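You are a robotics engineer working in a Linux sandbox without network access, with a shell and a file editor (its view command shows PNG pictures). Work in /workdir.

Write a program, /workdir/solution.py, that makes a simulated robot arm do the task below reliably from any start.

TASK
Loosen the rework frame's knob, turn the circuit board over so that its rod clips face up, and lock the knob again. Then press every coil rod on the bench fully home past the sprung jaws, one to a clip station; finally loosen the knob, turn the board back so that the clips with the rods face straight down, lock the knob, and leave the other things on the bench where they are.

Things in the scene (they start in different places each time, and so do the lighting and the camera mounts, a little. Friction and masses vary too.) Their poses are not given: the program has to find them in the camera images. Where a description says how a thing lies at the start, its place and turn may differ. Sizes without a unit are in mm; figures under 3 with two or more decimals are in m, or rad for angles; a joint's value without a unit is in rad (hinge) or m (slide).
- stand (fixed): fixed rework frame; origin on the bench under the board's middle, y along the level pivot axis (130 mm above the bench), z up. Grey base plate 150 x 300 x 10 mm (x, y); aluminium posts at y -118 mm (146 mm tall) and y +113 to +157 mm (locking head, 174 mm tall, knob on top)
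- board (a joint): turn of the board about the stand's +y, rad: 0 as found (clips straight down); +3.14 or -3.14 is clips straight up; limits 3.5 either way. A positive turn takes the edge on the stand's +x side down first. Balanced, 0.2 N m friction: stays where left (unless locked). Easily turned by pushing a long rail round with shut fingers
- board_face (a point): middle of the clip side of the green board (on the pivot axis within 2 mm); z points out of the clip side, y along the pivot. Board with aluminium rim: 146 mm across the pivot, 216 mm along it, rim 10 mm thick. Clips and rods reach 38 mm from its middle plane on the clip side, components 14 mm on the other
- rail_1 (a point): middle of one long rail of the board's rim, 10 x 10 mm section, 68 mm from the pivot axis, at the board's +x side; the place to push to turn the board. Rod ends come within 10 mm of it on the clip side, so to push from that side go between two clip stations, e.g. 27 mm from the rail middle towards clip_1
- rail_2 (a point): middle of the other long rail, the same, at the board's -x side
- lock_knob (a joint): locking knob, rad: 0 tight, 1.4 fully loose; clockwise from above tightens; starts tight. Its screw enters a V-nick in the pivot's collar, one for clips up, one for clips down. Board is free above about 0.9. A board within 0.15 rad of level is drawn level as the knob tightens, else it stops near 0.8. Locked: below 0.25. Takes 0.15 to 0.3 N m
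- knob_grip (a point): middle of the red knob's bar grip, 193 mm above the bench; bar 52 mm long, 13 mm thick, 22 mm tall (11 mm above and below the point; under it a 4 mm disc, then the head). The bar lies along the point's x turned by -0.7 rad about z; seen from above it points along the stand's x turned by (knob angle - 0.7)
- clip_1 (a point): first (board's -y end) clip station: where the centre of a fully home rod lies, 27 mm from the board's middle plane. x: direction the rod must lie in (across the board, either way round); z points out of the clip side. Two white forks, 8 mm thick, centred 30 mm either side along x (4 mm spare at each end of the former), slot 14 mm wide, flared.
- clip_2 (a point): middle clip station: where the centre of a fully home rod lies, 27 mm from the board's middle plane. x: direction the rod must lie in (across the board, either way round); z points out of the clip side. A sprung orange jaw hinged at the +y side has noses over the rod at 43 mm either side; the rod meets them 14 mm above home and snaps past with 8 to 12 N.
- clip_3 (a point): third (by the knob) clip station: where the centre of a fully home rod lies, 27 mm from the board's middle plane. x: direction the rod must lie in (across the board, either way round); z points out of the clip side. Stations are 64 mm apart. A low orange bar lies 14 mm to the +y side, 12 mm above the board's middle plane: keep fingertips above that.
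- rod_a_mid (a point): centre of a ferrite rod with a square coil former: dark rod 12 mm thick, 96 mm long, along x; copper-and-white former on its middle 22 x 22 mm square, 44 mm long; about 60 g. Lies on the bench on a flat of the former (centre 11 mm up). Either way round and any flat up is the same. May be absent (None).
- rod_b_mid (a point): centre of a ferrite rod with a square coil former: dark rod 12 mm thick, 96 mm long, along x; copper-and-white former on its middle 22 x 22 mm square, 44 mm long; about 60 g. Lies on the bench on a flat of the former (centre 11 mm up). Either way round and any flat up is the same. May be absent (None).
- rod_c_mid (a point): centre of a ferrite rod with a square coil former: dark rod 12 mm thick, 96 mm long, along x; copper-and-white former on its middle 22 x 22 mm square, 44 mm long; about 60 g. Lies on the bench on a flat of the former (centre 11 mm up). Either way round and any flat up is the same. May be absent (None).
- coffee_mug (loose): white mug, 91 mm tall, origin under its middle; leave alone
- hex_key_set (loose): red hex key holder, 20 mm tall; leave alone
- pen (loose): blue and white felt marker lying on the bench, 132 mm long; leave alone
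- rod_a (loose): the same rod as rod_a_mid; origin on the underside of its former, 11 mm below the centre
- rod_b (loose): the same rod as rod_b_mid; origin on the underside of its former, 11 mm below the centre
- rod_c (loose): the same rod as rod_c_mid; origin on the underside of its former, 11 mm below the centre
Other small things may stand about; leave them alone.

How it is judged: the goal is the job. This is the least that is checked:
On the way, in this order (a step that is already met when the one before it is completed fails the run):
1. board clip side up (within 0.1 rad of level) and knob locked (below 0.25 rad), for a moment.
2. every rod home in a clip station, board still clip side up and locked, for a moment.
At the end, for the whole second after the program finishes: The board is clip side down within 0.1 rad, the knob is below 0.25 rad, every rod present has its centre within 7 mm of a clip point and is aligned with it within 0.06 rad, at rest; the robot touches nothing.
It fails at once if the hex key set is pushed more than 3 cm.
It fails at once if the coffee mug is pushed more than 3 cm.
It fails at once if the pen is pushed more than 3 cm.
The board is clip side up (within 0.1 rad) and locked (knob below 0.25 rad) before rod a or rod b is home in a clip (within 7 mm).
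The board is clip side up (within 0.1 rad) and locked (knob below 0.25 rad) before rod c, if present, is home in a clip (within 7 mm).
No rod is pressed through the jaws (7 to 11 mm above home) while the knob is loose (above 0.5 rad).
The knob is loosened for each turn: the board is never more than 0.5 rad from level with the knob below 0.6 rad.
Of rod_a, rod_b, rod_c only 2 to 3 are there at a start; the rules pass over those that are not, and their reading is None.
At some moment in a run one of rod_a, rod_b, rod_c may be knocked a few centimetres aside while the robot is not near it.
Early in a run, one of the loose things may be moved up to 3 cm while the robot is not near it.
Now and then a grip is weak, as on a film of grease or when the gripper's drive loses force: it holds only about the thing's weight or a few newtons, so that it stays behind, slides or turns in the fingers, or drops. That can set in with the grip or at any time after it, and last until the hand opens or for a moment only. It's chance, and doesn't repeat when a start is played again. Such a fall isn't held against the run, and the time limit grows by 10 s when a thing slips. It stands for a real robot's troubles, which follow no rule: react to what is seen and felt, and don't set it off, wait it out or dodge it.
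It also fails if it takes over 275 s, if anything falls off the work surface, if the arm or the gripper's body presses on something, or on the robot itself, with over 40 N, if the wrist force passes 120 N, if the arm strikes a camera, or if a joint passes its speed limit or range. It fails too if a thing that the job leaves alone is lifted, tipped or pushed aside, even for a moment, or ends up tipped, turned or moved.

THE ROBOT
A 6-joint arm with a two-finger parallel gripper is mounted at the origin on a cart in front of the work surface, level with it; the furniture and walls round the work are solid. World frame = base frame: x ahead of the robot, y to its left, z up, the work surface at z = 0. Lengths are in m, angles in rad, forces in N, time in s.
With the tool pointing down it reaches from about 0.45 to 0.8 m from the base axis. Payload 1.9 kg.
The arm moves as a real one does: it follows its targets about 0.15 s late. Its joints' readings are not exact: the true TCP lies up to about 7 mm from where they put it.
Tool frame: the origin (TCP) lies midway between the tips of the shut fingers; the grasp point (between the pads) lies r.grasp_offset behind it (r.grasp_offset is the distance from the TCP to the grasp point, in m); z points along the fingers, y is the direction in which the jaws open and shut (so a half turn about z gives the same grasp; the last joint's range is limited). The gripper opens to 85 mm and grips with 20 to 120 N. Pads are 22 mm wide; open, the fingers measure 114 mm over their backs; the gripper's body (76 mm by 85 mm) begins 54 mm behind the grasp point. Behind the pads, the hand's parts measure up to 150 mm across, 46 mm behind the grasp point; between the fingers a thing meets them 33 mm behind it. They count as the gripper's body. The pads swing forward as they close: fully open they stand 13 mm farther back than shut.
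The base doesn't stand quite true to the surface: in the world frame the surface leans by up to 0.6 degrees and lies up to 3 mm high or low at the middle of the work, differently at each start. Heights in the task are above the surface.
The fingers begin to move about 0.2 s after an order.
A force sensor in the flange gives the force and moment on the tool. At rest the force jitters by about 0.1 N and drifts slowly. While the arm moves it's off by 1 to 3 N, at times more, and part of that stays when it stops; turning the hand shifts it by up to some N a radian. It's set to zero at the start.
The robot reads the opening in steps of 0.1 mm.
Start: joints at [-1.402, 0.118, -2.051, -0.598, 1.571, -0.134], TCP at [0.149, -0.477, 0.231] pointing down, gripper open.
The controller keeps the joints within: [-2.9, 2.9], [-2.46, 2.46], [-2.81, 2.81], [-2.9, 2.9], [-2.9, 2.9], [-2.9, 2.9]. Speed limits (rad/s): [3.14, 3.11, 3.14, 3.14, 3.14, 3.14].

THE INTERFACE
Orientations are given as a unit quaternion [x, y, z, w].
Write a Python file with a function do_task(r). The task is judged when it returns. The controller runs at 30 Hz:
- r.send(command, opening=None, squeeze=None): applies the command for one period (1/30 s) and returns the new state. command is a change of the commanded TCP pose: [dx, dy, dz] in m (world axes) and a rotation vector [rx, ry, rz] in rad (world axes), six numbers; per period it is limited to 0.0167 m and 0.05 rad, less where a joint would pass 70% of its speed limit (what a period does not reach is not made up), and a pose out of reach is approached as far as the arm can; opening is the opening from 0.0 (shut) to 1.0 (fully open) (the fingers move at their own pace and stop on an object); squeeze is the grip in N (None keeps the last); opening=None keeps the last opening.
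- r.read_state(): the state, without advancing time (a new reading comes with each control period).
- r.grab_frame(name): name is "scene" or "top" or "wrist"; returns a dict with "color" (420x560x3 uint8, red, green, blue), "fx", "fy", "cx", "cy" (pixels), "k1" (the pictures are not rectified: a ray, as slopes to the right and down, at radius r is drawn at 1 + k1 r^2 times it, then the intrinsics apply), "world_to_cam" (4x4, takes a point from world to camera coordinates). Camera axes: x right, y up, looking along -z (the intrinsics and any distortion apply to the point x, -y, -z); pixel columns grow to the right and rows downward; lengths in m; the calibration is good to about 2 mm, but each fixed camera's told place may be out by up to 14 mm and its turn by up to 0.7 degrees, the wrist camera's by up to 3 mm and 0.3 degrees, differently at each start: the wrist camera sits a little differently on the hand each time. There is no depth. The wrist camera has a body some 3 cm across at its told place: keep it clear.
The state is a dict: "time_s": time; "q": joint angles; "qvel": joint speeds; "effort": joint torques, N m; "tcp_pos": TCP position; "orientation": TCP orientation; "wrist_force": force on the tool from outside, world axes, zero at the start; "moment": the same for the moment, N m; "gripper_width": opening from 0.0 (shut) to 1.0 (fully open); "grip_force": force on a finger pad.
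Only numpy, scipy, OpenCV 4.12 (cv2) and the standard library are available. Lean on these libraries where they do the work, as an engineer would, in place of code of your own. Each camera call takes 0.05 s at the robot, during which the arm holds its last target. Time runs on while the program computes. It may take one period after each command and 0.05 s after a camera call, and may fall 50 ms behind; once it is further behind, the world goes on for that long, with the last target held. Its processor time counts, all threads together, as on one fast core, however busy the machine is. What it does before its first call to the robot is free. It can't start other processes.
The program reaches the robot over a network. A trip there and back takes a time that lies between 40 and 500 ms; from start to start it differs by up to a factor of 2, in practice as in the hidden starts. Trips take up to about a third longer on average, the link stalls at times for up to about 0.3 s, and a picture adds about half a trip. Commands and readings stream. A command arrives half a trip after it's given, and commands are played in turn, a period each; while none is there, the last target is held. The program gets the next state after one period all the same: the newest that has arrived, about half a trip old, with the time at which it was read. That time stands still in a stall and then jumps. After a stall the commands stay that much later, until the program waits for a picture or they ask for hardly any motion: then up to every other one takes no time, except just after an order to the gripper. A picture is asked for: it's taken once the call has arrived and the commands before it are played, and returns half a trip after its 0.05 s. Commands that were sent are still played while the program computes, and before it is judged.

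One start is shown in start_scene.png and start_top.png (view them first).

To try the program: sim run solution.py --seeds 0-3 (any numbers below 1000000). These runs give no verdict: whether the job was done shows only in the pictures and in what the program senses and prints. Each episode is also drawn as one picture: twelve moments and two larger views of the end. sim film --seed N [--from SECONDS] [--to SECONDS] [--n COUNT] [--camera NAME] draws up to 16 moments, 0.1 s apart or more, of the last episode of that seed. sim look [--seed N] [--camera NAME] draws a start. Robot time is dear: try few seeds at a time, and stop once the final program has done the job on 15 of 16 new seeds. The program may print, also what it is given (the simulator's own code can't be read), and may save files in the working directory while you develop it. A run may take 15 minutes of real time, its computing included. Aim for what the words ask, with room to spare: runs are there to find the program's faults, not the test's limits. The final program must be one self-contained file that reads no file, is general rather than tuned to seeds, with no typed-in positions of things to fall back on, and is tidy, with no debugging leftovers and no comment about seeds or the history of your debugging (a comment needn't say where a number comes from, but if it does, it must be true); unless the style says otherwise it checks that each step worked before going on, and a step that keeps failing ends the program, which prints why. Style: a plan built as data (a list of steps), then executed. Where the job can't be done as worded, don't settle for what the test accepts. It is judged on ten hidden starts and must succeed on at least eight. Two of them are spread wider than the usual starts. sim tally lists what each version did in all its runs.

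View /workdir/start_scene.png

View /workdir/start_top.png

```bash
cd /workdir; ls -la; sim --help; sim run --help; sim look --help; sim film --help; nproc; python3 -c "import cv2,scipy,numpy;print(cv2.__version__,scipy.__version__,numpy.__version__)"
```

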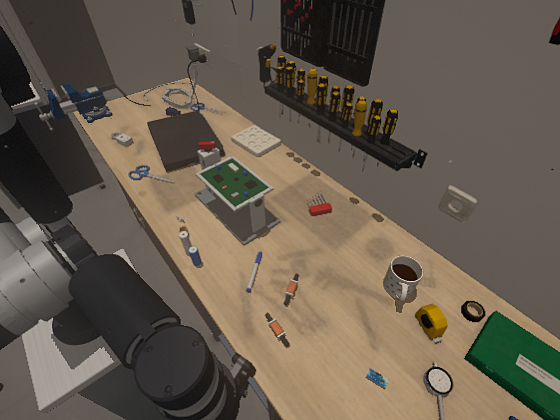

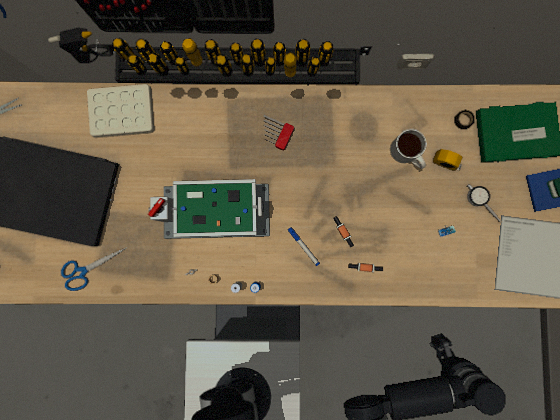

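```text
total 736
drwxr-xr-x  3 agent agent   4096 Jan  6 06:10 .
drwxr-xr-x 23 root  root    4096 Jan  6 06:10 ..
drwxr-xr-x  2 agent agent   4096 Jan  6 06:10 pics
-rw-r--r--  1 agent agent 337769 Jan  1  1970 start_scene.png
-rw-r--r--  1 agent agent 397387 Jan  1  1970 start_top.png
usage: sim [-h] {run,look,film,tally} ...

positional arguments:
  {run,look,film,tally}

options:
  -h, --help            show this help message and exit
usage: sim run [-h] [--seeds SEEDS] [--film] program

positional arguments:
  program

options:
  -h, --help     show this help message and exit
  --seeds SEEDS
  --film
usage: sim look [-h] [--seed SEED] [--camera CAMERA]

options:
  -h, --help       show this help message and exit
  --seed SEED
  --camera CAMERA
usage: sim film [-h] [--seed SEED] [--from START] [--to STOP] [--n N]
                [--camera CAMERA]

options:
  -h, --help       show this help message and exit
  --seed SEED
  --from START
  --to STOP
  --n N
  --camera CAMERA
4
4.12.0 1.16.1 2.3.5
```

```bash
cd /workdir; ls pics; for s in 1 2 3 4 5 6; do sim look --seed $s --camera top; done; sim look --seed 1 --camera wrist; sim look --seed 1; ls pics; sim tally
```

```text
picture: /workdir/pics/look_1.png
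picture: /workdir/pics/look_2.png
picture: /workdir/pics/look_3.png
picture: /workdir/pics/look_4.png
picture: /workdir/pics/look_5.png
picture: /workdir/pics/look_6.png
picture: /workdir/pics/look_7.png
picture: /workdir/pics/look_8.png
look_1.png
look_2.png
look_3.png
look_4.png
look_5.png
look_6.png
look_7.png
look_8.png
no runs yet
```

```bash
cd /workdir; python3 -c "
import cv2,numpy as np
ims=[cv2.imread(f'pics/look_{i}.png') for i in range(1,9)]
print([i.shape for i in ims])
cv2.imwrite('m.png',np.vstack([np.hstack(ims[0:2]),np.hstack(ims[2:4]),np.hstack(ims[4:6])]))
"
```

View /workdir/m.png

View /workdir/pics/look_7.png

View /workdir/pics/look_8.png

```text
[(420, 560, 3), (420, 560, 3), (420, 560, 3), (420, 560, 3), (420, 560, 3), (420, 560, 3), (420, 560, 3), (420, 560, 3)]
```

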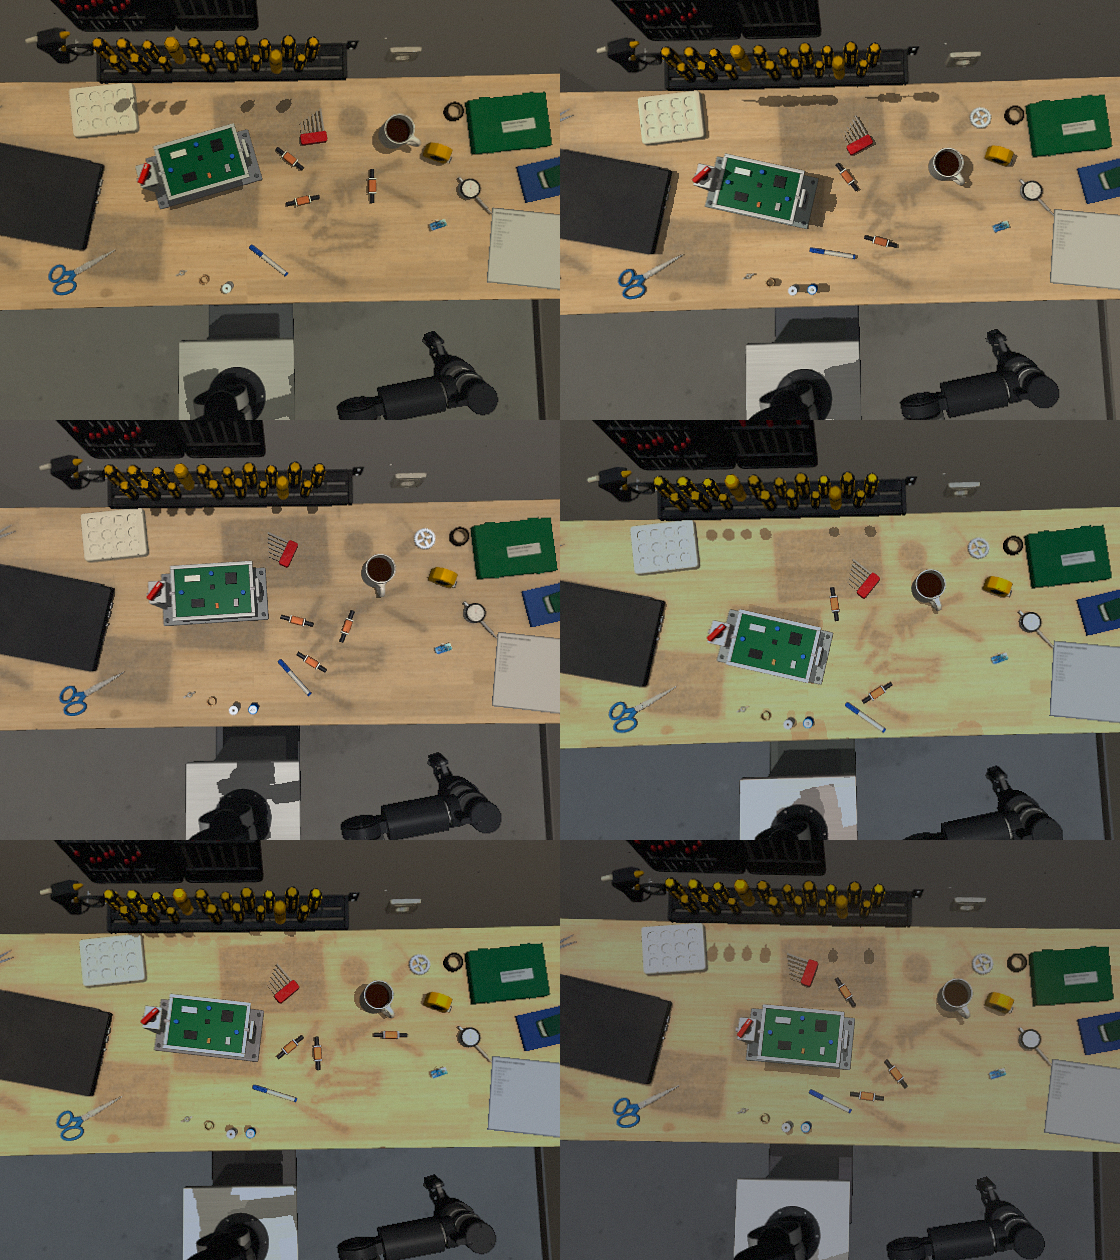

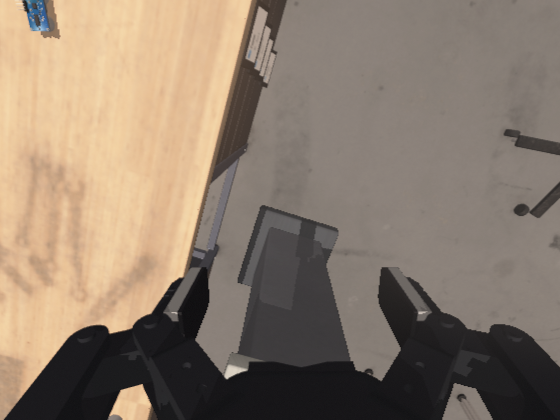

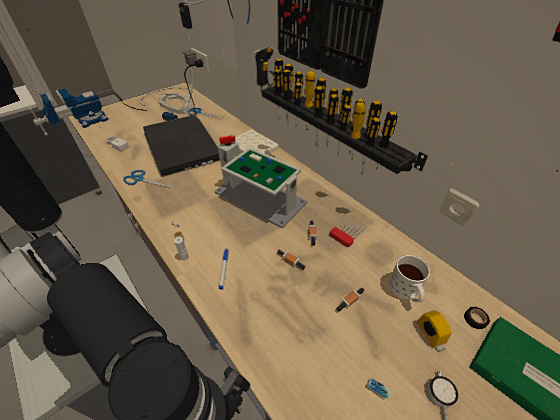

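```bash
mkdir -p /workdir/d; cd /workdir; cat > probe1.py <<'E'
import numpy as np, cv2, pickle
from scipy.spatial.transform import Rotation as R
np.set_printoptions(precision=4,suppress=True)
def do_task(r):
    s=r.read_state(); print(s, r.grasp_offset, [a for a in dir(r) if not a.startswith('_')])
    fr=[];log=[]
    def snap(n):
        t=r.read_state()['time_s']
        f=r.grab_frame(n); s=r.read_state(); fr.append((n,f,s))
        print(n,t,s['time_s'],{k:v for k,v in f.items() if k not in('color','world_to_cam')}); print(np.linalg.inv(f['world_to_cam']))
    for n in('top','scene','wrist'): snap(n)
    P=[np.array(s['tcp_pos']),R.from_quat(s['orientation'])]
    print(P[1].as_matrix())
    def go(p,Rt,T,op=None):
        n=int(T*30); dp=np.array(p)-P[0]; dr=(Rt*P[1].inv()).as_rotvec(); u0=0
        for i in range(1,n+1):
            x=i/n;u=x*x*(3-2*x)
            s=r.send(np.r_[dp,dr]*(u-u0),opening=op);u0=u; log.append((P[0]+dp*u,s))
        P[0]=np.array(p,float);P[1]=Rt
        for i in range(25): s=r.send(np.zeros(6)); log.append((P[0],s))
        print('at',P[0],s['tcp_pos'],s['q'],s['wrist_force'],s['time_s'])
    def down(yaw,tilt=0): return R.from_euler('z',yaw)*R.from_euler('y',tilt)*R.from_matrix(np.diag([1,-1,-1]))
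    y0=np.arctan2(P[1].as_matrix()[1,0],P[1].as_matrix()[0,0]); print('yaw0',y0)
    go([0.3,-0.42,0.33],P[1],1.2)
    yy=round(y0/(np.pi/2))*np.pi/2
    go([0.52,-0.15,0.30],down(yy),2); snap('wrist')
    go([0.55,0.1,0.32],down(yy),1.5); snap('wrist');snap('top')
    go([0.62,0.1,0.32],down(yy+np.pi/2),2,0.0); snap('wrist');snap('scene')
    go([0.62,0.2,0.28],down(yy+np.pi/2,0.4),1.5,0.5); snap('wrist');snap('scene')
    go([0.62,0.1,0.28],R.from_euler('y',0.5)*down(yy+np.pi/2),1.5,0.5); snap('wrist');snap('scene')
    go([0.62,0.1,0.28],R.from_euler('y',-0.5)*down(yy+np.pi/2),1.5,0.5); snap('wrist');snap('scene')
    pickle.dump((fr,log),open('/workdir/d/p1.pkl','wb'))
E
time sim run probe1.py --seeds 1
```

```text
seed 1: ran (20.52 s)
  peaks (forces smoothed over 0.04 s; joint_speed as a share of its limit): {'wrist_N': 0.82, 'joint_speed': 0.62}
  printed:
    {'time_s': 0.0, 'q': array([-1.402 ,  0.1182, -2.0514, -0.5976,  1.5708, -0.134 ]), 'qvel': array([-0.0004,  0.0006, -0.0019,  0.0003,  0.0027,  0.002 ]), 'effort': array([  0.2205, -18.6472,  15.1622,  -4.4408,   0.0716,   0.0619]), 'tcp_pos': array([ 0.1491, -0.477 ,  0.2308]), 'orientation': array([ 0.8057, -0.5924, -0.0004, -0.0004]), 'wrist_force': array([0., 0., 0.]), 'moment': array([0.0058, 0.0039, 0.0022]), 'grip_force': 0.0, 'gripper_width': 0.9997306791569086} 0.0187 ['PlanningError', 'grab_frame', 'grasp_offset', 'read_state', 'send']
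    top 0.0 0.1083 {'fx': 510.0452586667503, 'fy': 510.0452586667503, 'cx': 282.474961593993, 'cy': 202.56591160847884, 'k1': 0.05183015116848308}
    [[-0.019   0.9988 -0.0457  0.4545]
     [-0.9998 -0.0189  0.0018 -0.116 ]
     [ 0.001   0.0458  0.999   1.4364]
     [ 0.      0.      0.      1.    ]]
    scene 0.1083 0.2583 {'fx': 310.0181083292622, 'fy': 310.0181083292622, 'cx': 279.92876373809145, 'cy': 211.82100834356453, 'k1': -0.016252835976481958}
    [[ 0.7753  0.4547 -0.4384  0.1869]
     [-0.6315  0.547  -0.5495 -0.5914]
     [-0.01    0.7029  0.7112  0.7413]
     [ 0.      0.      0.      1.    ]]
    wrist 0.2583 0.425 {'fx': 294.0821425654253, 'fy': 294.0821425654253, 'cx': 283.0381560949791, 'cy': 209.65259593108593, 'k1': -0.00036692962779431436}
    [[-0.9541  0.2848  0.0924  0.1788]
     [-0.2994 -0.9082 -0.2925 -0.5494]
     [ 0.0007 -0.3067  0.9518  0.3731]
     [ 0.      0.      0.      1.    ]]
    [[ 0.2982 -0.9545 -0.0002]
     [-0.9545 -0.2982  0.0012]
     [-0.0012 -0.0002 -1.    ]]
    yaw0 -1.2680080440696397
    at [ 0.3  -0.42  0.33] [ 0.3    -0.4203  0.3305] [-1.0807  0.0441 -1.7569 -0.2302  1.5708  0.1875] [-0.2157  0.3137 -0.14  ] 2.4583
    at [ 0.52 -0.15  0.3 ] [ 0.5199 -0.1505  0.3005] [-0.405   0.1366 -1.7616 -0.3276  1.5694  1.1663] [-1.424  -0.5876  0.2983] 5.2917
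    wrist 5.2917 5.4417 {'fx': 294.0821425654253, 'fy': 294.0821425654253, 'cx': 283.0381560949791, 'cy': 209.65259593108593, 'k1': -0.00036692962779431436}
    [[-1.      0.0008  0.0014  0.5268]
     [-0.0012 -0.9526 -0.3043 -0.2279]
     [ 0.0011 -0.3043  0.9526  0.443 ]
     [ 0.      0.      0.      1.    ]]
    at [0.55 0.1  0.32] [0.5501 0.0996 0.3205] [ 0.0598  0.1691 -1.6504 -0.2485  1.5694  1.6309] [-1.1262 -0.7571  0.4114] 7.775
    wrist 7.775 7.9333 {'fx': 294.0821425654253, 'fy': 294.0821425654253, 'cx': 283.0381560949791, 'cy': 209.65259593108593, 'k1': -0.00036692962779431436}
    [[-1.      0.0009  0.0013  0.5569]
     [-0.0013 -0.9526 -0.3043  0.0222]
     [ 0.0009 -0.3043  0.9526  0.463 ]
     [ 0.      0.      0.      1.    ]]
    top 7.9333 8.1083 {'fx': 510.0452586667503, 'fy': 510.0452586667503, 'cx': 282.474961593993, 'cy': 202.56591160847884, 'k1': 0.05183015116848308}
    [[-0.019   0.9988 -0.0457  0.4545]
     [-0.9998 -0.0189  0.0018 -0.116 ]
     [ 0.001   0.0458  0.999   1.4364]
     [ 0.      0.      0.      1.    ]]
    at [0.62 0.1  0.32] [0.62   0.0997 0.3206] [ 0.053   0.3586 -1.3996 -0.1887  1.5702  0.053 ] [1.8604 5.6262 0.1649] 10.9417
    wrist 10.9417 11.1083 {'fx': 294.0821425654253, 'fy': 294.0821425654253, 'cx': 283.0381560949791, 'cy': 209.65259593108593, 'k1': -0.00036692962779431436}
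    [[ 0.0012  0.9526  0.3043  0.6976]
     [-1.      0.0007  0.0016  0.1065]
     [ 0.0013 -0.3043  0.9526  0.4631]
     [ 0.      0.      0.      1.    ]]
    scene 11.1083 11.2417 {'fx': 310.0181083292622, 'fy': 310.0181083292622, 'cx': 279.92876373809145, 'cy': 211.82100834356453, 'k1': -0.016252835976481958}
    [[ 0.7753  0.4547 -0.4384  0.1869]
     [-0.6315  0.547  -0.5495 -0.5914]
     [-0.01    0.7029  0.7112  0.7413]
     [ 0.      0.      0.      1.    ]]
    at [0.62 0.2  0.28] [0.62   0.1997 0.2808] [ 0.1843  0.7665 -0.6387  0.5579  1.6419  0.1701] [ 2.6823  5.1866 -1.6416] 13.575
    wrist 13.575 13.7417 {'fx': 294.0821425654253, 'fy': 294.0821425654253, 'cx': 283.0381560949791, 'cy': 209.65259593108593, 'k1': -0.00036692962779431436}
    [[ 0.0016  0.7591  0.651   0.7469]
     [-1.      0.001   0.0013  0.2066]
     [ 0.0003 -0.651   0.7591  0.3819]
     [ 0.      0.      0.      1.    ]]
    scene 13.7417 13.8917 {'fx': 310.0181083292622, 'fy': 310.0181083292622, 'cx': 279.92876373809145, 'cy': 211.82100834356453, 'k1': -0.016252835976481958}
    [[ 0.7753  0.4547 -0.4384  0.1869]
     [-0.6315  0.547  -0.5495 -0.5914]
     [-0.01    0.7029  0.7112  0.7413]
     [ 0.      0.      0.      1.    ]]
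    at [0.62 0.1  0.28] [0.62   0.0999 0.2806] [ 0.0455  0.8245 -0.4916  0.7529  1.5923  0.0397] [ 2.1614  5.5565 -2.5707] 16.225
    wrist 16.225 16.3917 {'fx': 294.0821425654253, 'fy': 294.0821425654253, 'cx': 283.0381560949791, 'cy': 209.65259593108593, 'k1': -0.00036692962779431436}
    [[ 0.0019  0.6901  0.7237  0.7564]
     [-1.      0.0011  0.0016  0.1068]
     [ 0.0002 -0.7237  0.6901  0.3685]
     [ 0.      0.      0.      1.    ]]
    scene 16.3917 16.55 {'fx': 310.0181083292622, 'fy': 310.0181083292622, 'cx': 279.92876373809145, 'cy': 211.82100834356453, 'k1': -0.016252835976481958}
    [[ 0.7753  0.4547 -0.4384  0.1869]
     [-0.6315  0.547  -0.5495 -0.5914]
     [-0.01    0.7029  0.7112  0.7413]
     [ 0.      0.      0.      1.    ]]
    at [0.62 0.1  0.28] [0.6201 0.0997 0.2806] [ 0.0639  0.4007 -2.0214 -1.3516  1.5399  0.0558] [-0.1379  4.8482  1.6157] 18.8833
    wrist 18.8833 19.05 {'fx': 294.0821425654253, 'fy': 294.0821425654253, 'cx': 283.0381560949791, 'cy': 209.65259593108593, 'k1': -0.00036692962779431436}
    [[ 0.0008  0.9819 -0.1895  0.6199]
     [-1.      0.0011  0.0014  0.1066]
     [ 0.0016  0.1895  0.9819  0.4428]
     [ 0.      0.      0.      1.    ]]
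    scene 19.05 19.2 {'fx': 310.0181083292622, 'fy': 310.0181083292622, 'cx': 279.92876373809145, 'cy': 211.82100834356453, 'k1': -0.016252835976481958}
    [[ 0.7753  0.4547 -0.4384  0.1869]
     [-0.6315  0.547  -0.5495 -0.5914]
     [-0.01    0.7029  0.7112  0.7413]
     [ 0.      0.      0.      1.    ]]
seed 1 drawn, picture: /workdir/pics/film_1_1.png
1 run

real	2m9.637s
user	0m0.078s
sys	0m0.040s
```

```bash
cd /workdir; python3 -c "
import cv2,numpy as np,pickle
fr,log=pickle.load(open('d/p1.pkl','rb'))
ims=[f['color'][...,::-1] for n,f,s in fr[3:]]
print(len(ims))
ims+= [ims[0]*0]*(12-len(ims))
cv2.imwrite('m.png',np.vstack([np.hstack(ims[i:i+3]) for i in (0,3,6,9)]))
for i in (4,6): cv2.imwrite(f'm{i}.png',cv2.resize(fr[i][1]['color'][...,::-1],None,fx=2.5,fy=2.5,interpolation=cv2.INTER_CUBIC))
"
```

View /workdir/m.png

View /workdir/pics/film_1_1.png

View /workdir/m6.png

```text
11
```

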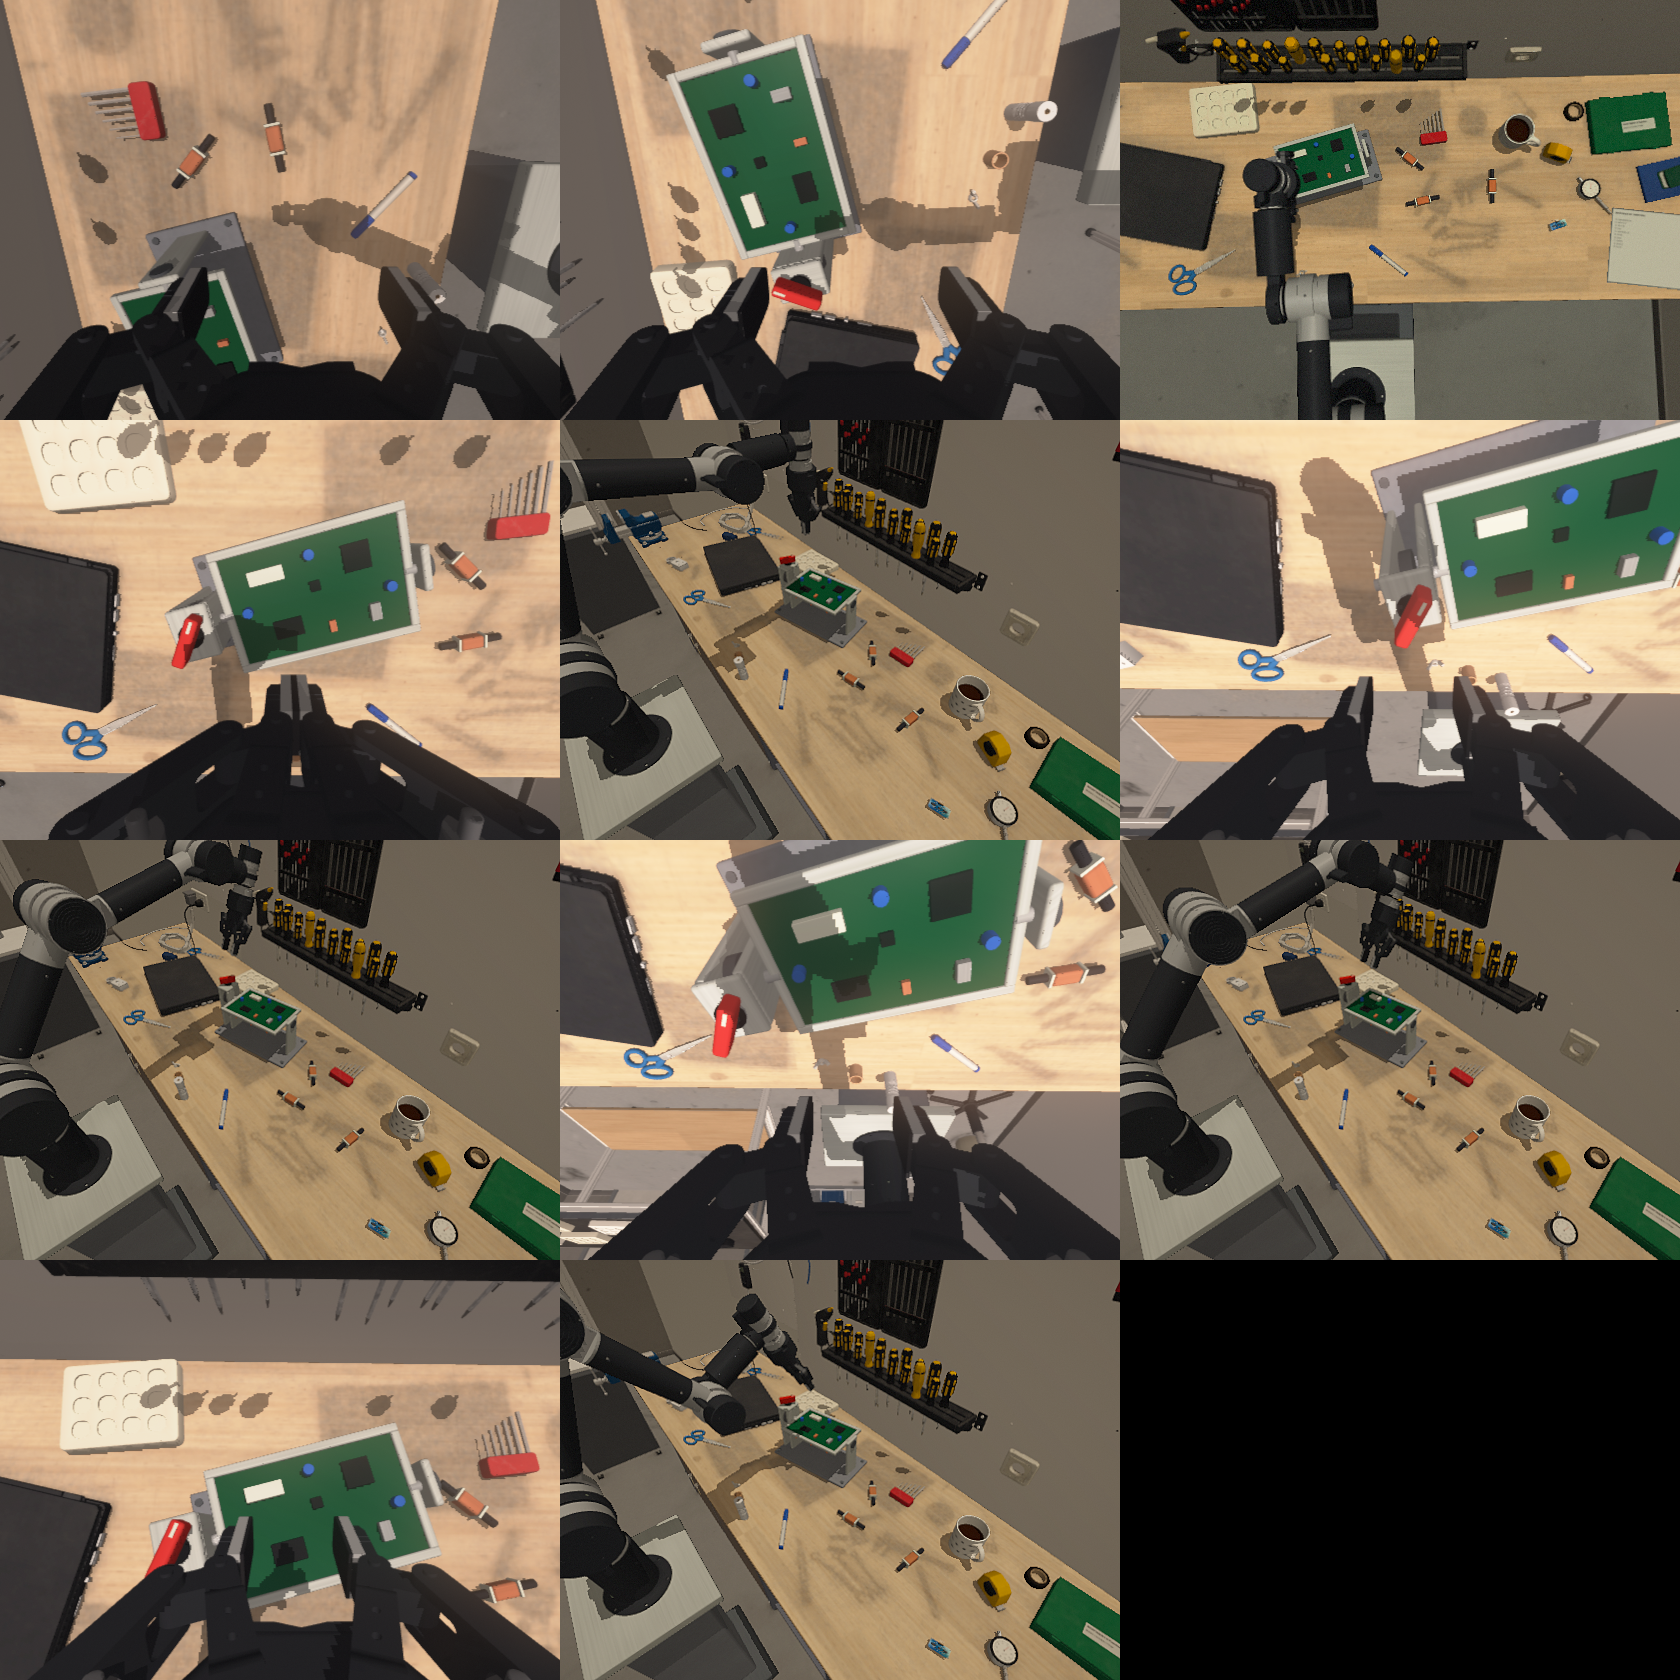

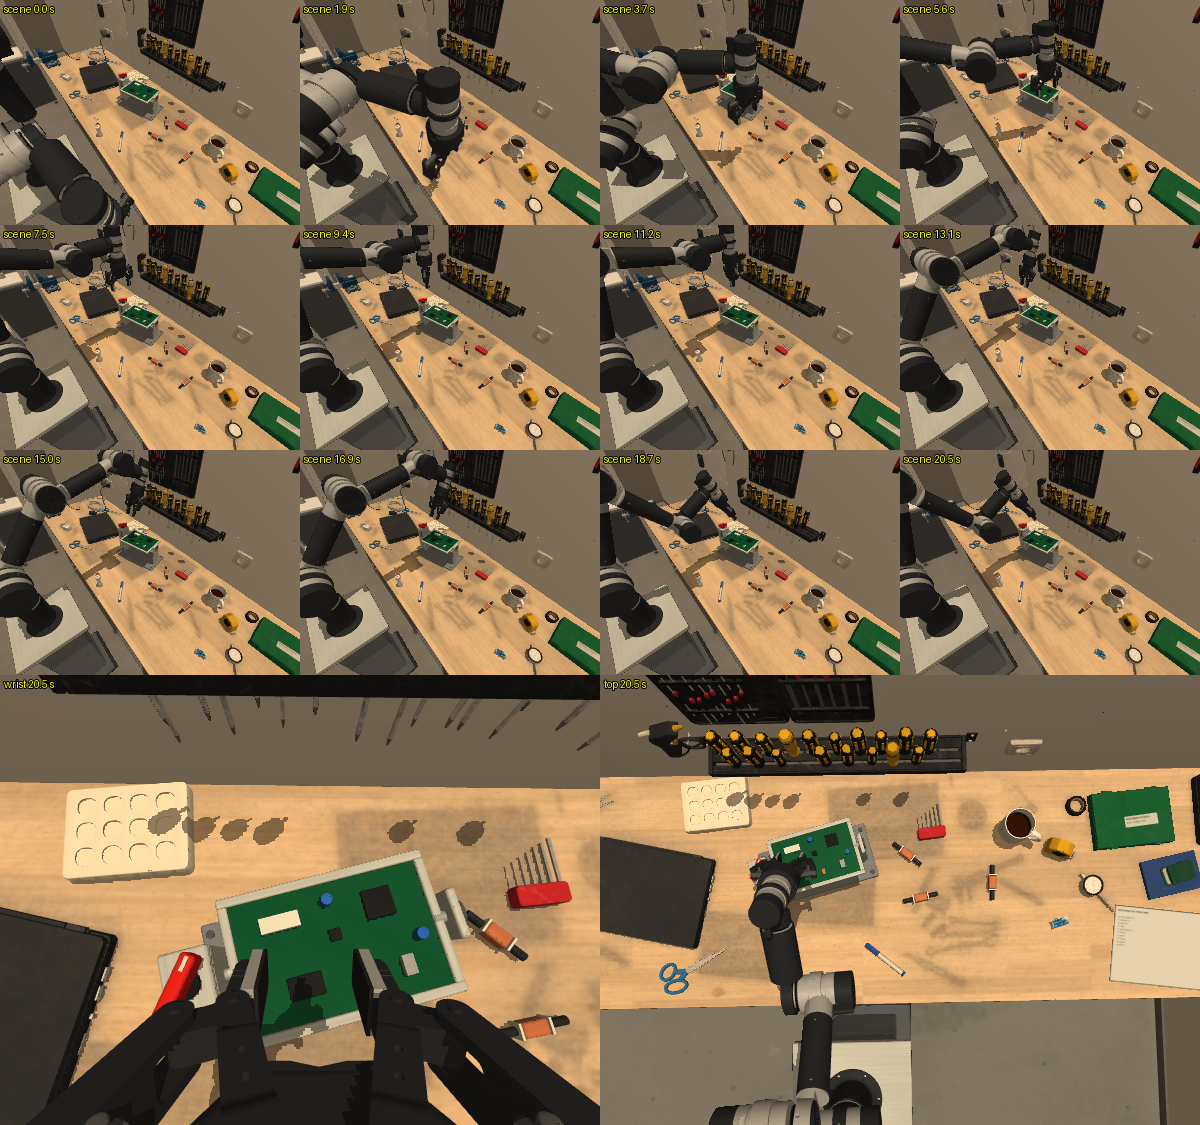

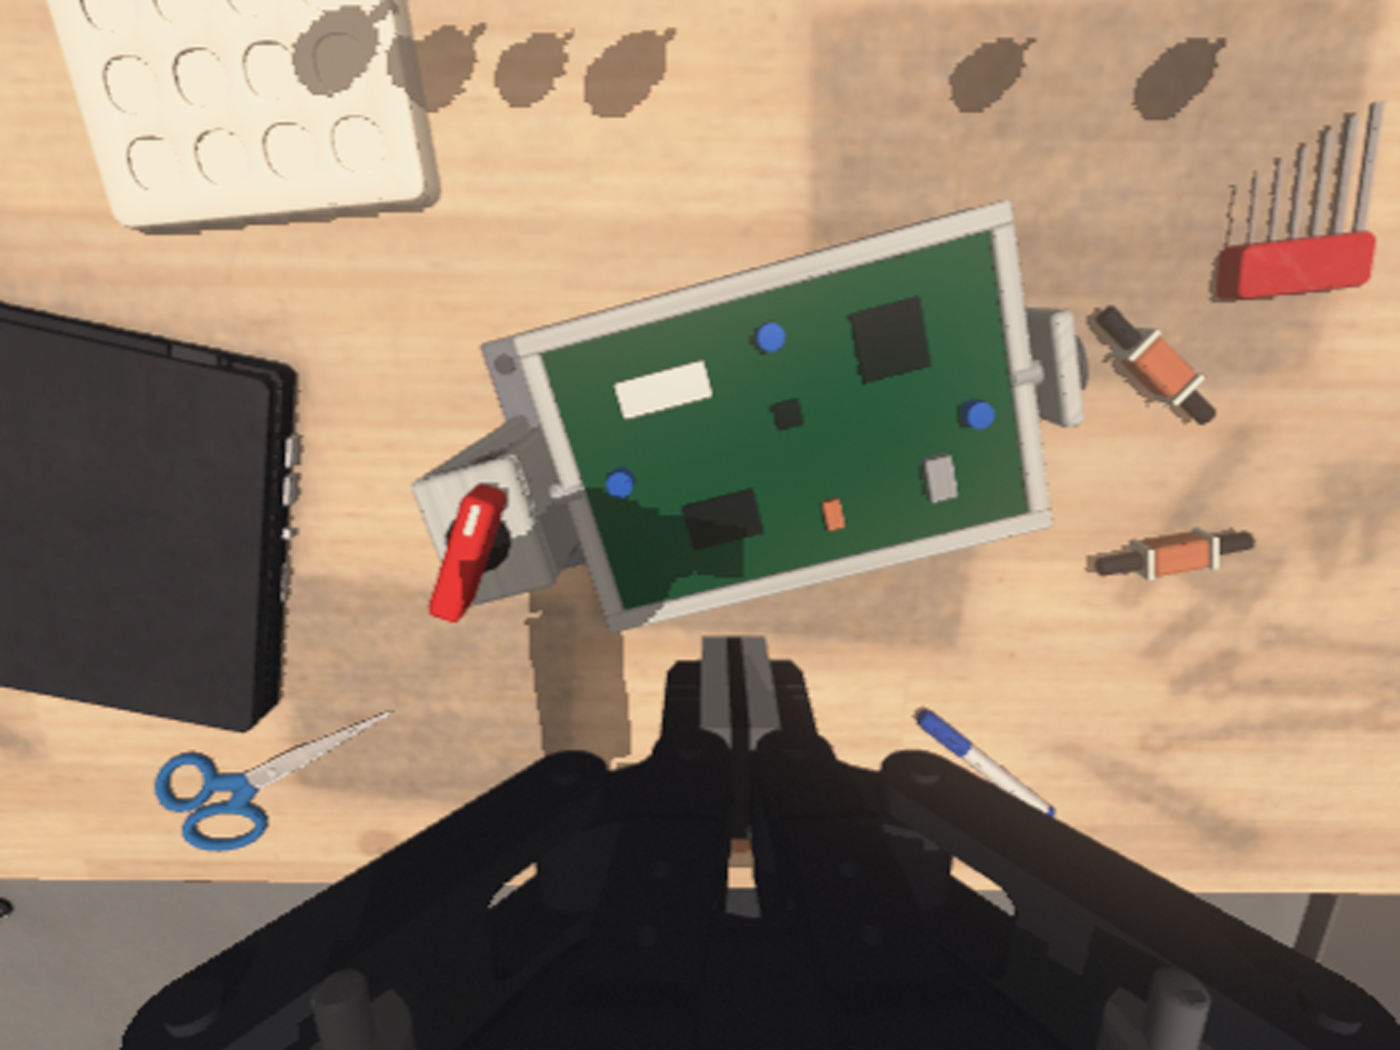

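```bash
cd /workdir; cat > kin.py <<'E'
import numpy as np,pickle,cv2
from scipy.spatial.transform import Rotation as R
from scipy.optimize import least_squares
np.set_printoptions(precision=4,suppress=True)
fr,log=pickle.load(open('d/p1.pkl','rb'))
Q=np.array([s['q'] for _,s in log]);P=np.array([s['tcp_pos'] for _,s in log]);O=R.from_quat([s['orientation'] for _,s in log])
def fk(q,p):
    d1,a2,a3,d4,d5,d6=p
    A=R.from_euler('z',q[:,0]); a=q[:,1]; b=a-q[:,2]; c=b+q[:,3]
    Ry=lambda t:A*R.from_euler('y',t)
    pos=np.array([0,0,d1])+Ry(a).apply([0,0,a2])+Ry(b).apply([0,0,a3])+A.apply([0,d4,0])+Ry(c).apply([0,0,d5])
    return pos
res=least_squares(lambda p:(fk(Q,p)+O.apply([0,0,p[5]])-P).ravel(),[.15,.4,.35,.1,.1,.25]);print(res.x,np.abs(res.fun).max())
for n,f,s in fr:
    if n=='wrist':
        T=np.linalg.inv(f['world_to_cam']);Rt=R.from_quat(s['orientation']).as_matrix()
        print(Rt.T@(T[:3,3]-s['tcp_pos']), (Rt.T@T[:3,:3]).ravel())
def ray(f,u,v):
    x=np.array([(u-f['cx'])/f['fx'],(v-f['cy'])/f['fy']]);y=x.copy()
    for _ in range(5): y=x/(1+f['k1']*y@y)
    T=np.linalg.inv(f['world_to_cam']);d=T[:3,:3]@np.array([y[0],-y[1],-1]);return T[:3,3],d/np.linalg.norm(d)
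def tri(*rs):
    A=sum(np.eye(3)-np.outer(d,d) for o,d in rs);b=sum((np.eye(3)-np.outer(d,d))@o for o,d in rs);x=np.linalg.solve(A,b)
    return x,[np.linalg.norm(np.cross(x-o,d)) for o,d in rs]
top=fr[0][1];sc=fr[1][1]
print('rack front right',tri(ray(top,346,78),ray(sc,403,170)))
print('rack front left',tri(ray(top,97,82),ray(sc,262,92)))
print('bracket',tri(ray(top,353,45),ray(sc,421,160)))
for uv in[(300,76),(300,303),(200,160),(145,175),(400,135)]:
    o,d=ray(top,*uv);print(uv,o-d*o[2]/d[2],o+d*(.135-o[2])/d[2])
t=np.array([s['time_s'] for _,s in log]);print(np.unique(np.round(np.diff(t),3),return_counts=True))
F=np.array([s['wrist_force'] for _,s in log]);W=np.array([s['gripper_width'] for _,s in log])
print(W[235:290:2])
cv2.imwrite('m.png',np.vstack([cv2.resize(top['color'][:140,:,::-1],None,fx=2.5,fy=2.5),cv2.resize(sc['color'][:220,:,::-1],None,fx=2.5,fy=2.5)]))
E
python3 kin.py
```

View /workdir/m.png

```text
[0.2636 0.357  0.2902 0.0668 0.2138 0.2235] 1.2667222826223679e-10
[ 0.0778 -0.0068 -0.1424] [ 0.0013  0.9522  0.3056  1.     -0.001  -0.0012 -0.0008  0.3056 -0.9522]
[ 0.0779 -0.0068 -0.1424] [ 0.0011  0.9522  0.3056  1.     -0.0007 -0.0011 -0.0009  0.3056 -0.9522]
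[ 0.0778 -0.0068 -0.1424] [ 0.0012  0.9522  0.3056  1.     -0.0009 -0.0011 -0.0008  0.3056 -0.9522]
[ 0.0778 -0.0068 -0.1424] [ 0.0012  0.9522  0.3056  1.     -0.0009 -0.0012 -0.0008  0.3056 -0.9522]
[ 0.0776 -0.0068 -0.1426] [ 0.0013  0.9523  0.3052  1.     -0.001  -0.0011 -0.0008  0.3052 -0.9523]
[ 0.0778 -0.0069 -0.1424] [ 0.0013  0.9522  0.3056  1.     -0.001  -0.0012 -0.0009  0.3056 -0.9522]
[ 0.0778 -0.0068 -0.1424] [ 0.0013  0.9522  0.3056  1.     -0.001  -0.0012 -0.0008  0.3056 -0.9522]
rack front right (array([ 0.8092, -0.2868,  0.2518]), [np.float64(0.017512354505369976), np.float64(0.01751235450536984)])
rack front left (array([0.8073, 0.2996, 0.2555]), [np.float64(0.012749040896026782), np.float64(0.012749040896026602)])
bracket (array([ 0.8805, -0.2989,  0.2568]), [np.float64(0.01081904423083936), np.float64(0.010819044230839257)])
(300, 76) [ 0.8794 -0.1753  0.    ] [ 0.8394 -0.1697  0.135 ]
(300, 303) [ 0.239  -0.1622  0.    ] [ 0.2593 -0.1579  0.135 ]
(200, 160) [0.645 0.112 0.   ] [0.6271 0.0905 0.135 ]
(145, 175) [0.6052 0.2667 0.    ] [0.5911 0.2307 0.135 ]
(400, 135) [ 0.7051 -0.4544  0.    ] [ 0.6815 -0.4226  0.135 ]
(array([0.   , 0.008, 0.017, 0.025, 0.033, 0.042, 0.05 , 0.058, 0.067,
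       0.092, 0.192, 0.333, 0.35 , 0.358]), array([  3,   3,  20, 107, 238, 111,  17,   4,   1,   1,   1,   1,   1,
         2]))
[0.3455 0.2216 0.0994 0.0035 0.     0.     0.     0.     0.     0.
 0.     0.     0.     0.     0.     0.     0.     0.     0.     0.
 0.     0.     0.     0.     0.     0.     0.     0.    ]
```

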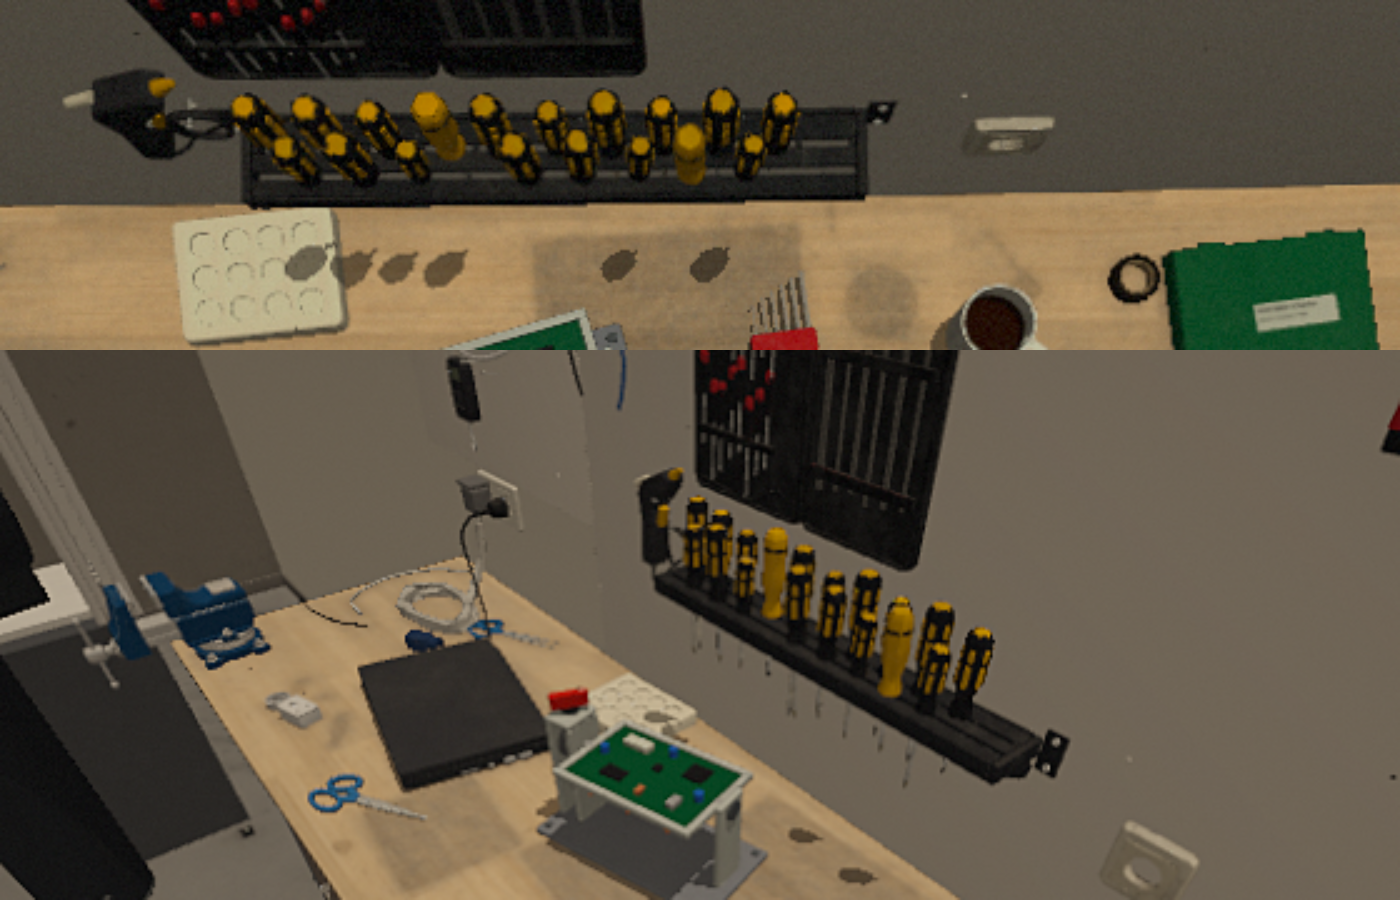

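```bash
cd /workdir; cat > t1.py <<'E'
import numpy as np,pickle,cv2
from scipy.spatial.transform import Rotation as R
from scipy.optimize import least_squares
from scipy.ndimage import map_coordinates
np.set_printoptions(precision=4,suppress=True,linewidth=150)
fr,log=pickle.load(open('d/p1.pkl','rb'))
def proj(f,P):
    c=P@f['world_to_cam'][:3,:3].T+f['world_to_cam'][:3,3]
    x=np.c_[c[:,0]/-c[:,2],c[:,1]/c[:,2]];x*=1+f['k1']*(x*x).sum(1)[:,None]
    return x*[f['fx'],f['fy']]+[f['cx'],f['cy']]
def pts(p,f,hx=.063,hy=.098,h=.0015):
    Rm=R.from_euler('ZYX',p[3:6]).as_matrix();c=Rm.T@(np.linalg.inv(f['world_to_cam'])[:3,3]-p[:3])
    P=[];N=[]
    for ax,a,b in((0,hx,hy),(1,hy,hx)):
        for s in(-1,1):
            t=np.linspace(-b+.006,b-.006,40);q=np.zeros((40,3));q[:,ax]=s*a;q[:,1-ax]=t;q[:,2]=.005 if s*c[ax]>a else h
            n=np.zeros((40,3));n[:,1-ax]=1e-3*s*(1 if ax==0 else -1);P.append(q);N.append(n)
    P=np.vstack(P);N=np.vstack(N);u=proj(f,P@Rm.T+p[:3]);t=proj(f,(P+N)@Rm.T+p[:3])-u;t/=np.linalg.norm(t,axis=1)[:,None]
    return u,np.c_[-t[:,1],t[:,0]]
def fit(f,p,free,hy=.098):
    im=f['color'].astype(np.float32);G=(im[...,1]-im[...,0])
    p=np.array(p,float)
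    for w in(25,8,4,4):
        u,n=pts(p,f,hy=hy);s=np.arange(-w,w+.1,.5);X=u[:,None]+n[:,None]*s[:,None]
        pr=map_coordinates(G,[X[...,1],X[...,0]],order=1,cval=np.nan);lum=map_coordinates(im[...,0],[X[...,1],X[...,0]],order=1)
        d=np.nan_to_num(pr[:,:-4]-pr[:,4:]);k=d.argmax(1);i=np.arange(len(u));ok=(d[i,k]>12)&(lum[i,k+4]>lum[i,k]+15)
        W=np.clip(d-.5*d[i,k][:,None],0,None)*(abs(np.arange(d.shape[1])-k[:,None])<5);off=(W*s[2:-2]).sum(1)/(W.sum(1)+1e-9)
        e=u+n*off[:,None]
        def res(x):
            q=p.copy();q[free]=x;return ((pts(q,f,hy=hy)[0]-e)*n).sum(1)[ok]
        r=least_squares(res,p[free],loss='cauchy',f_scale=w/8,x_scale=.01);p[free]=r.x
    return p,ok.sum(),np.median(abs(r.fun))
for hy in(.098,.100,.096):
  print(hy)
  for i,(n,f,s) in enumerate(fr):
    if n=='wrist' and i>3 or i==0:
        p0=[.622,.088,.13,.29,0,0]
        print(i,*fit(f,p0,[0,1,2,3],hy),*fit(f,p0,[0,1,2,3,4,5],hy))
E
python3 t1.py
```

```text
0.098
0 [0.6255 0.0901 0.1191 0.2673 0.     0.    ] 160 0.06488163393889693 [ 0.6255  0.09    0.1194  0.2671  0.0011 -0.002 ] 160 0.06779526889449122
4 [0.6389 0.0684 0.1337 0.259  0.     0.    ] 159 0.10143611798314207 [ 0.6388  0.0685  0.1338  0.2581  0.0019 -0.0048] 159 0.09404953133319716
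6 [0.6353 0.0683 0.1334 0.2579 0.     0.    ] 160 0.09577719669316569 [ 0.6353  0.0684  0.1333  0.2582  0.0029 -0.0028] 159 0.08619177320043919
8 [0.6362 0.0689 0.1348 0.2576 0.     0.    ] 131 0.19970068103588193 [ 0.6354  0.0685  0.1331  0.2598  0.0167 -0.0037] 132 0.08878796062951977
10 [0.6364 0.0683 0.134  0.2576 0.     0.    ] 151 0.2621253732606147 [ 0.6362  0.0683  0.1337  0.2589  0.0093 -0.0033] 151 0.1356658576196179
12 [0.6348 0.0688 0.1326 0.2571 0.     0.    ] 127 0.0776102733504232 [ 0.6348  0.0689  0.1326  0.2571 -0.0001 -0.0008] 127 0.07594775170952794
0.1
0 [0.6282 0.0934 0.0981 0.2673 0.     0.    ] 160 0.2895105151971017 [ 0.627   0.0922  0.1072  0.2603 -0.052  -0.0655] 160 0.09704780002796903
4 [0.6394 0.0691 0.1273 0.2577 0.     0.    ] 159 0.16204518396383594 [ 0.6397  0.0694  0.1282  0.2573 -0.0512 -0.011 ] 159 0.21549291858781994
6 [0.6353 0.0678 0.1269 0.2583 0.     0.    ] 160 0.15699958240959916 [0.6351 0.0677 0.1285 0.2567 0.0666 0.0065] 159 0.28418405294115057
8 [0.6371 0.067  0.1355 0.2588 0.     0.    ] 115 0.09416513904435335 [ 0.6528  0.1137  0.1885  0.2619 -0.2891 -0.005 ] 73 0.10274161518013036
10 [0.6352 0.0678 0.129  0.2587 0.     0.    ] 151 0.17026984879401477 [0.6344 0.0676 0.1294 0.2561 0.0415 0.0013] 151 0.21415304022169454
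12 [0.6344 0.0706 0.1323 0.2572 0.     0.    ] 126 0.11884168415610911 [ 0.636   0.0666  0.1288  0.2671 -0.0203  0.0598] 126 0.1628035653093587
0.096
0 [0.6228 0.0869 0.1396 0.2674 0.     0.    ] 160 0.27663257619277126 [0.6227 0.0866 0.1405 0.2754 0.0693 0.0344] 160 0.0644044062610051
4 [0.6383 0.0678 0.1401 0.2584 0.     0.    ] 159 0.19282520794123503 [ 0.6378  0.0677  0.1398  0.2575  0.052  -0.0045] 159 0.1588910913709188
6 [0.6355 0.0687 0.1396 0.2587 0.     0.    ] 160 0.17794635876637271 [ 0.6358  0.069   0.1389  0.2589 -0.0535 -0.0052] 160 0.18658522492359125
8 [0.6361 0.0708 0.1356 0.259  0.     0.    ] 132 0.11545717214912475 [ 0.6313  0.0692  0.1252  0.2588  0.0727 -0.0015] 119 0.08275083058619295
10 [0.6377 0.0687 0.1382 0.2594 0.     0.    ] 151 0.2367600247410838 [ 0.638   0.0689  0.1381  0.26   -0.0202 -0.0037] 151 0.17847245611712007
12 [0.6353 0.0671 0.1329 0.2574 0.     0.    ] 126 0.10630208455952464 [ 0.6346  0.0704  0.1359  0.2678 -0.0271 -0.0528] 127 0.19058574108461698
```

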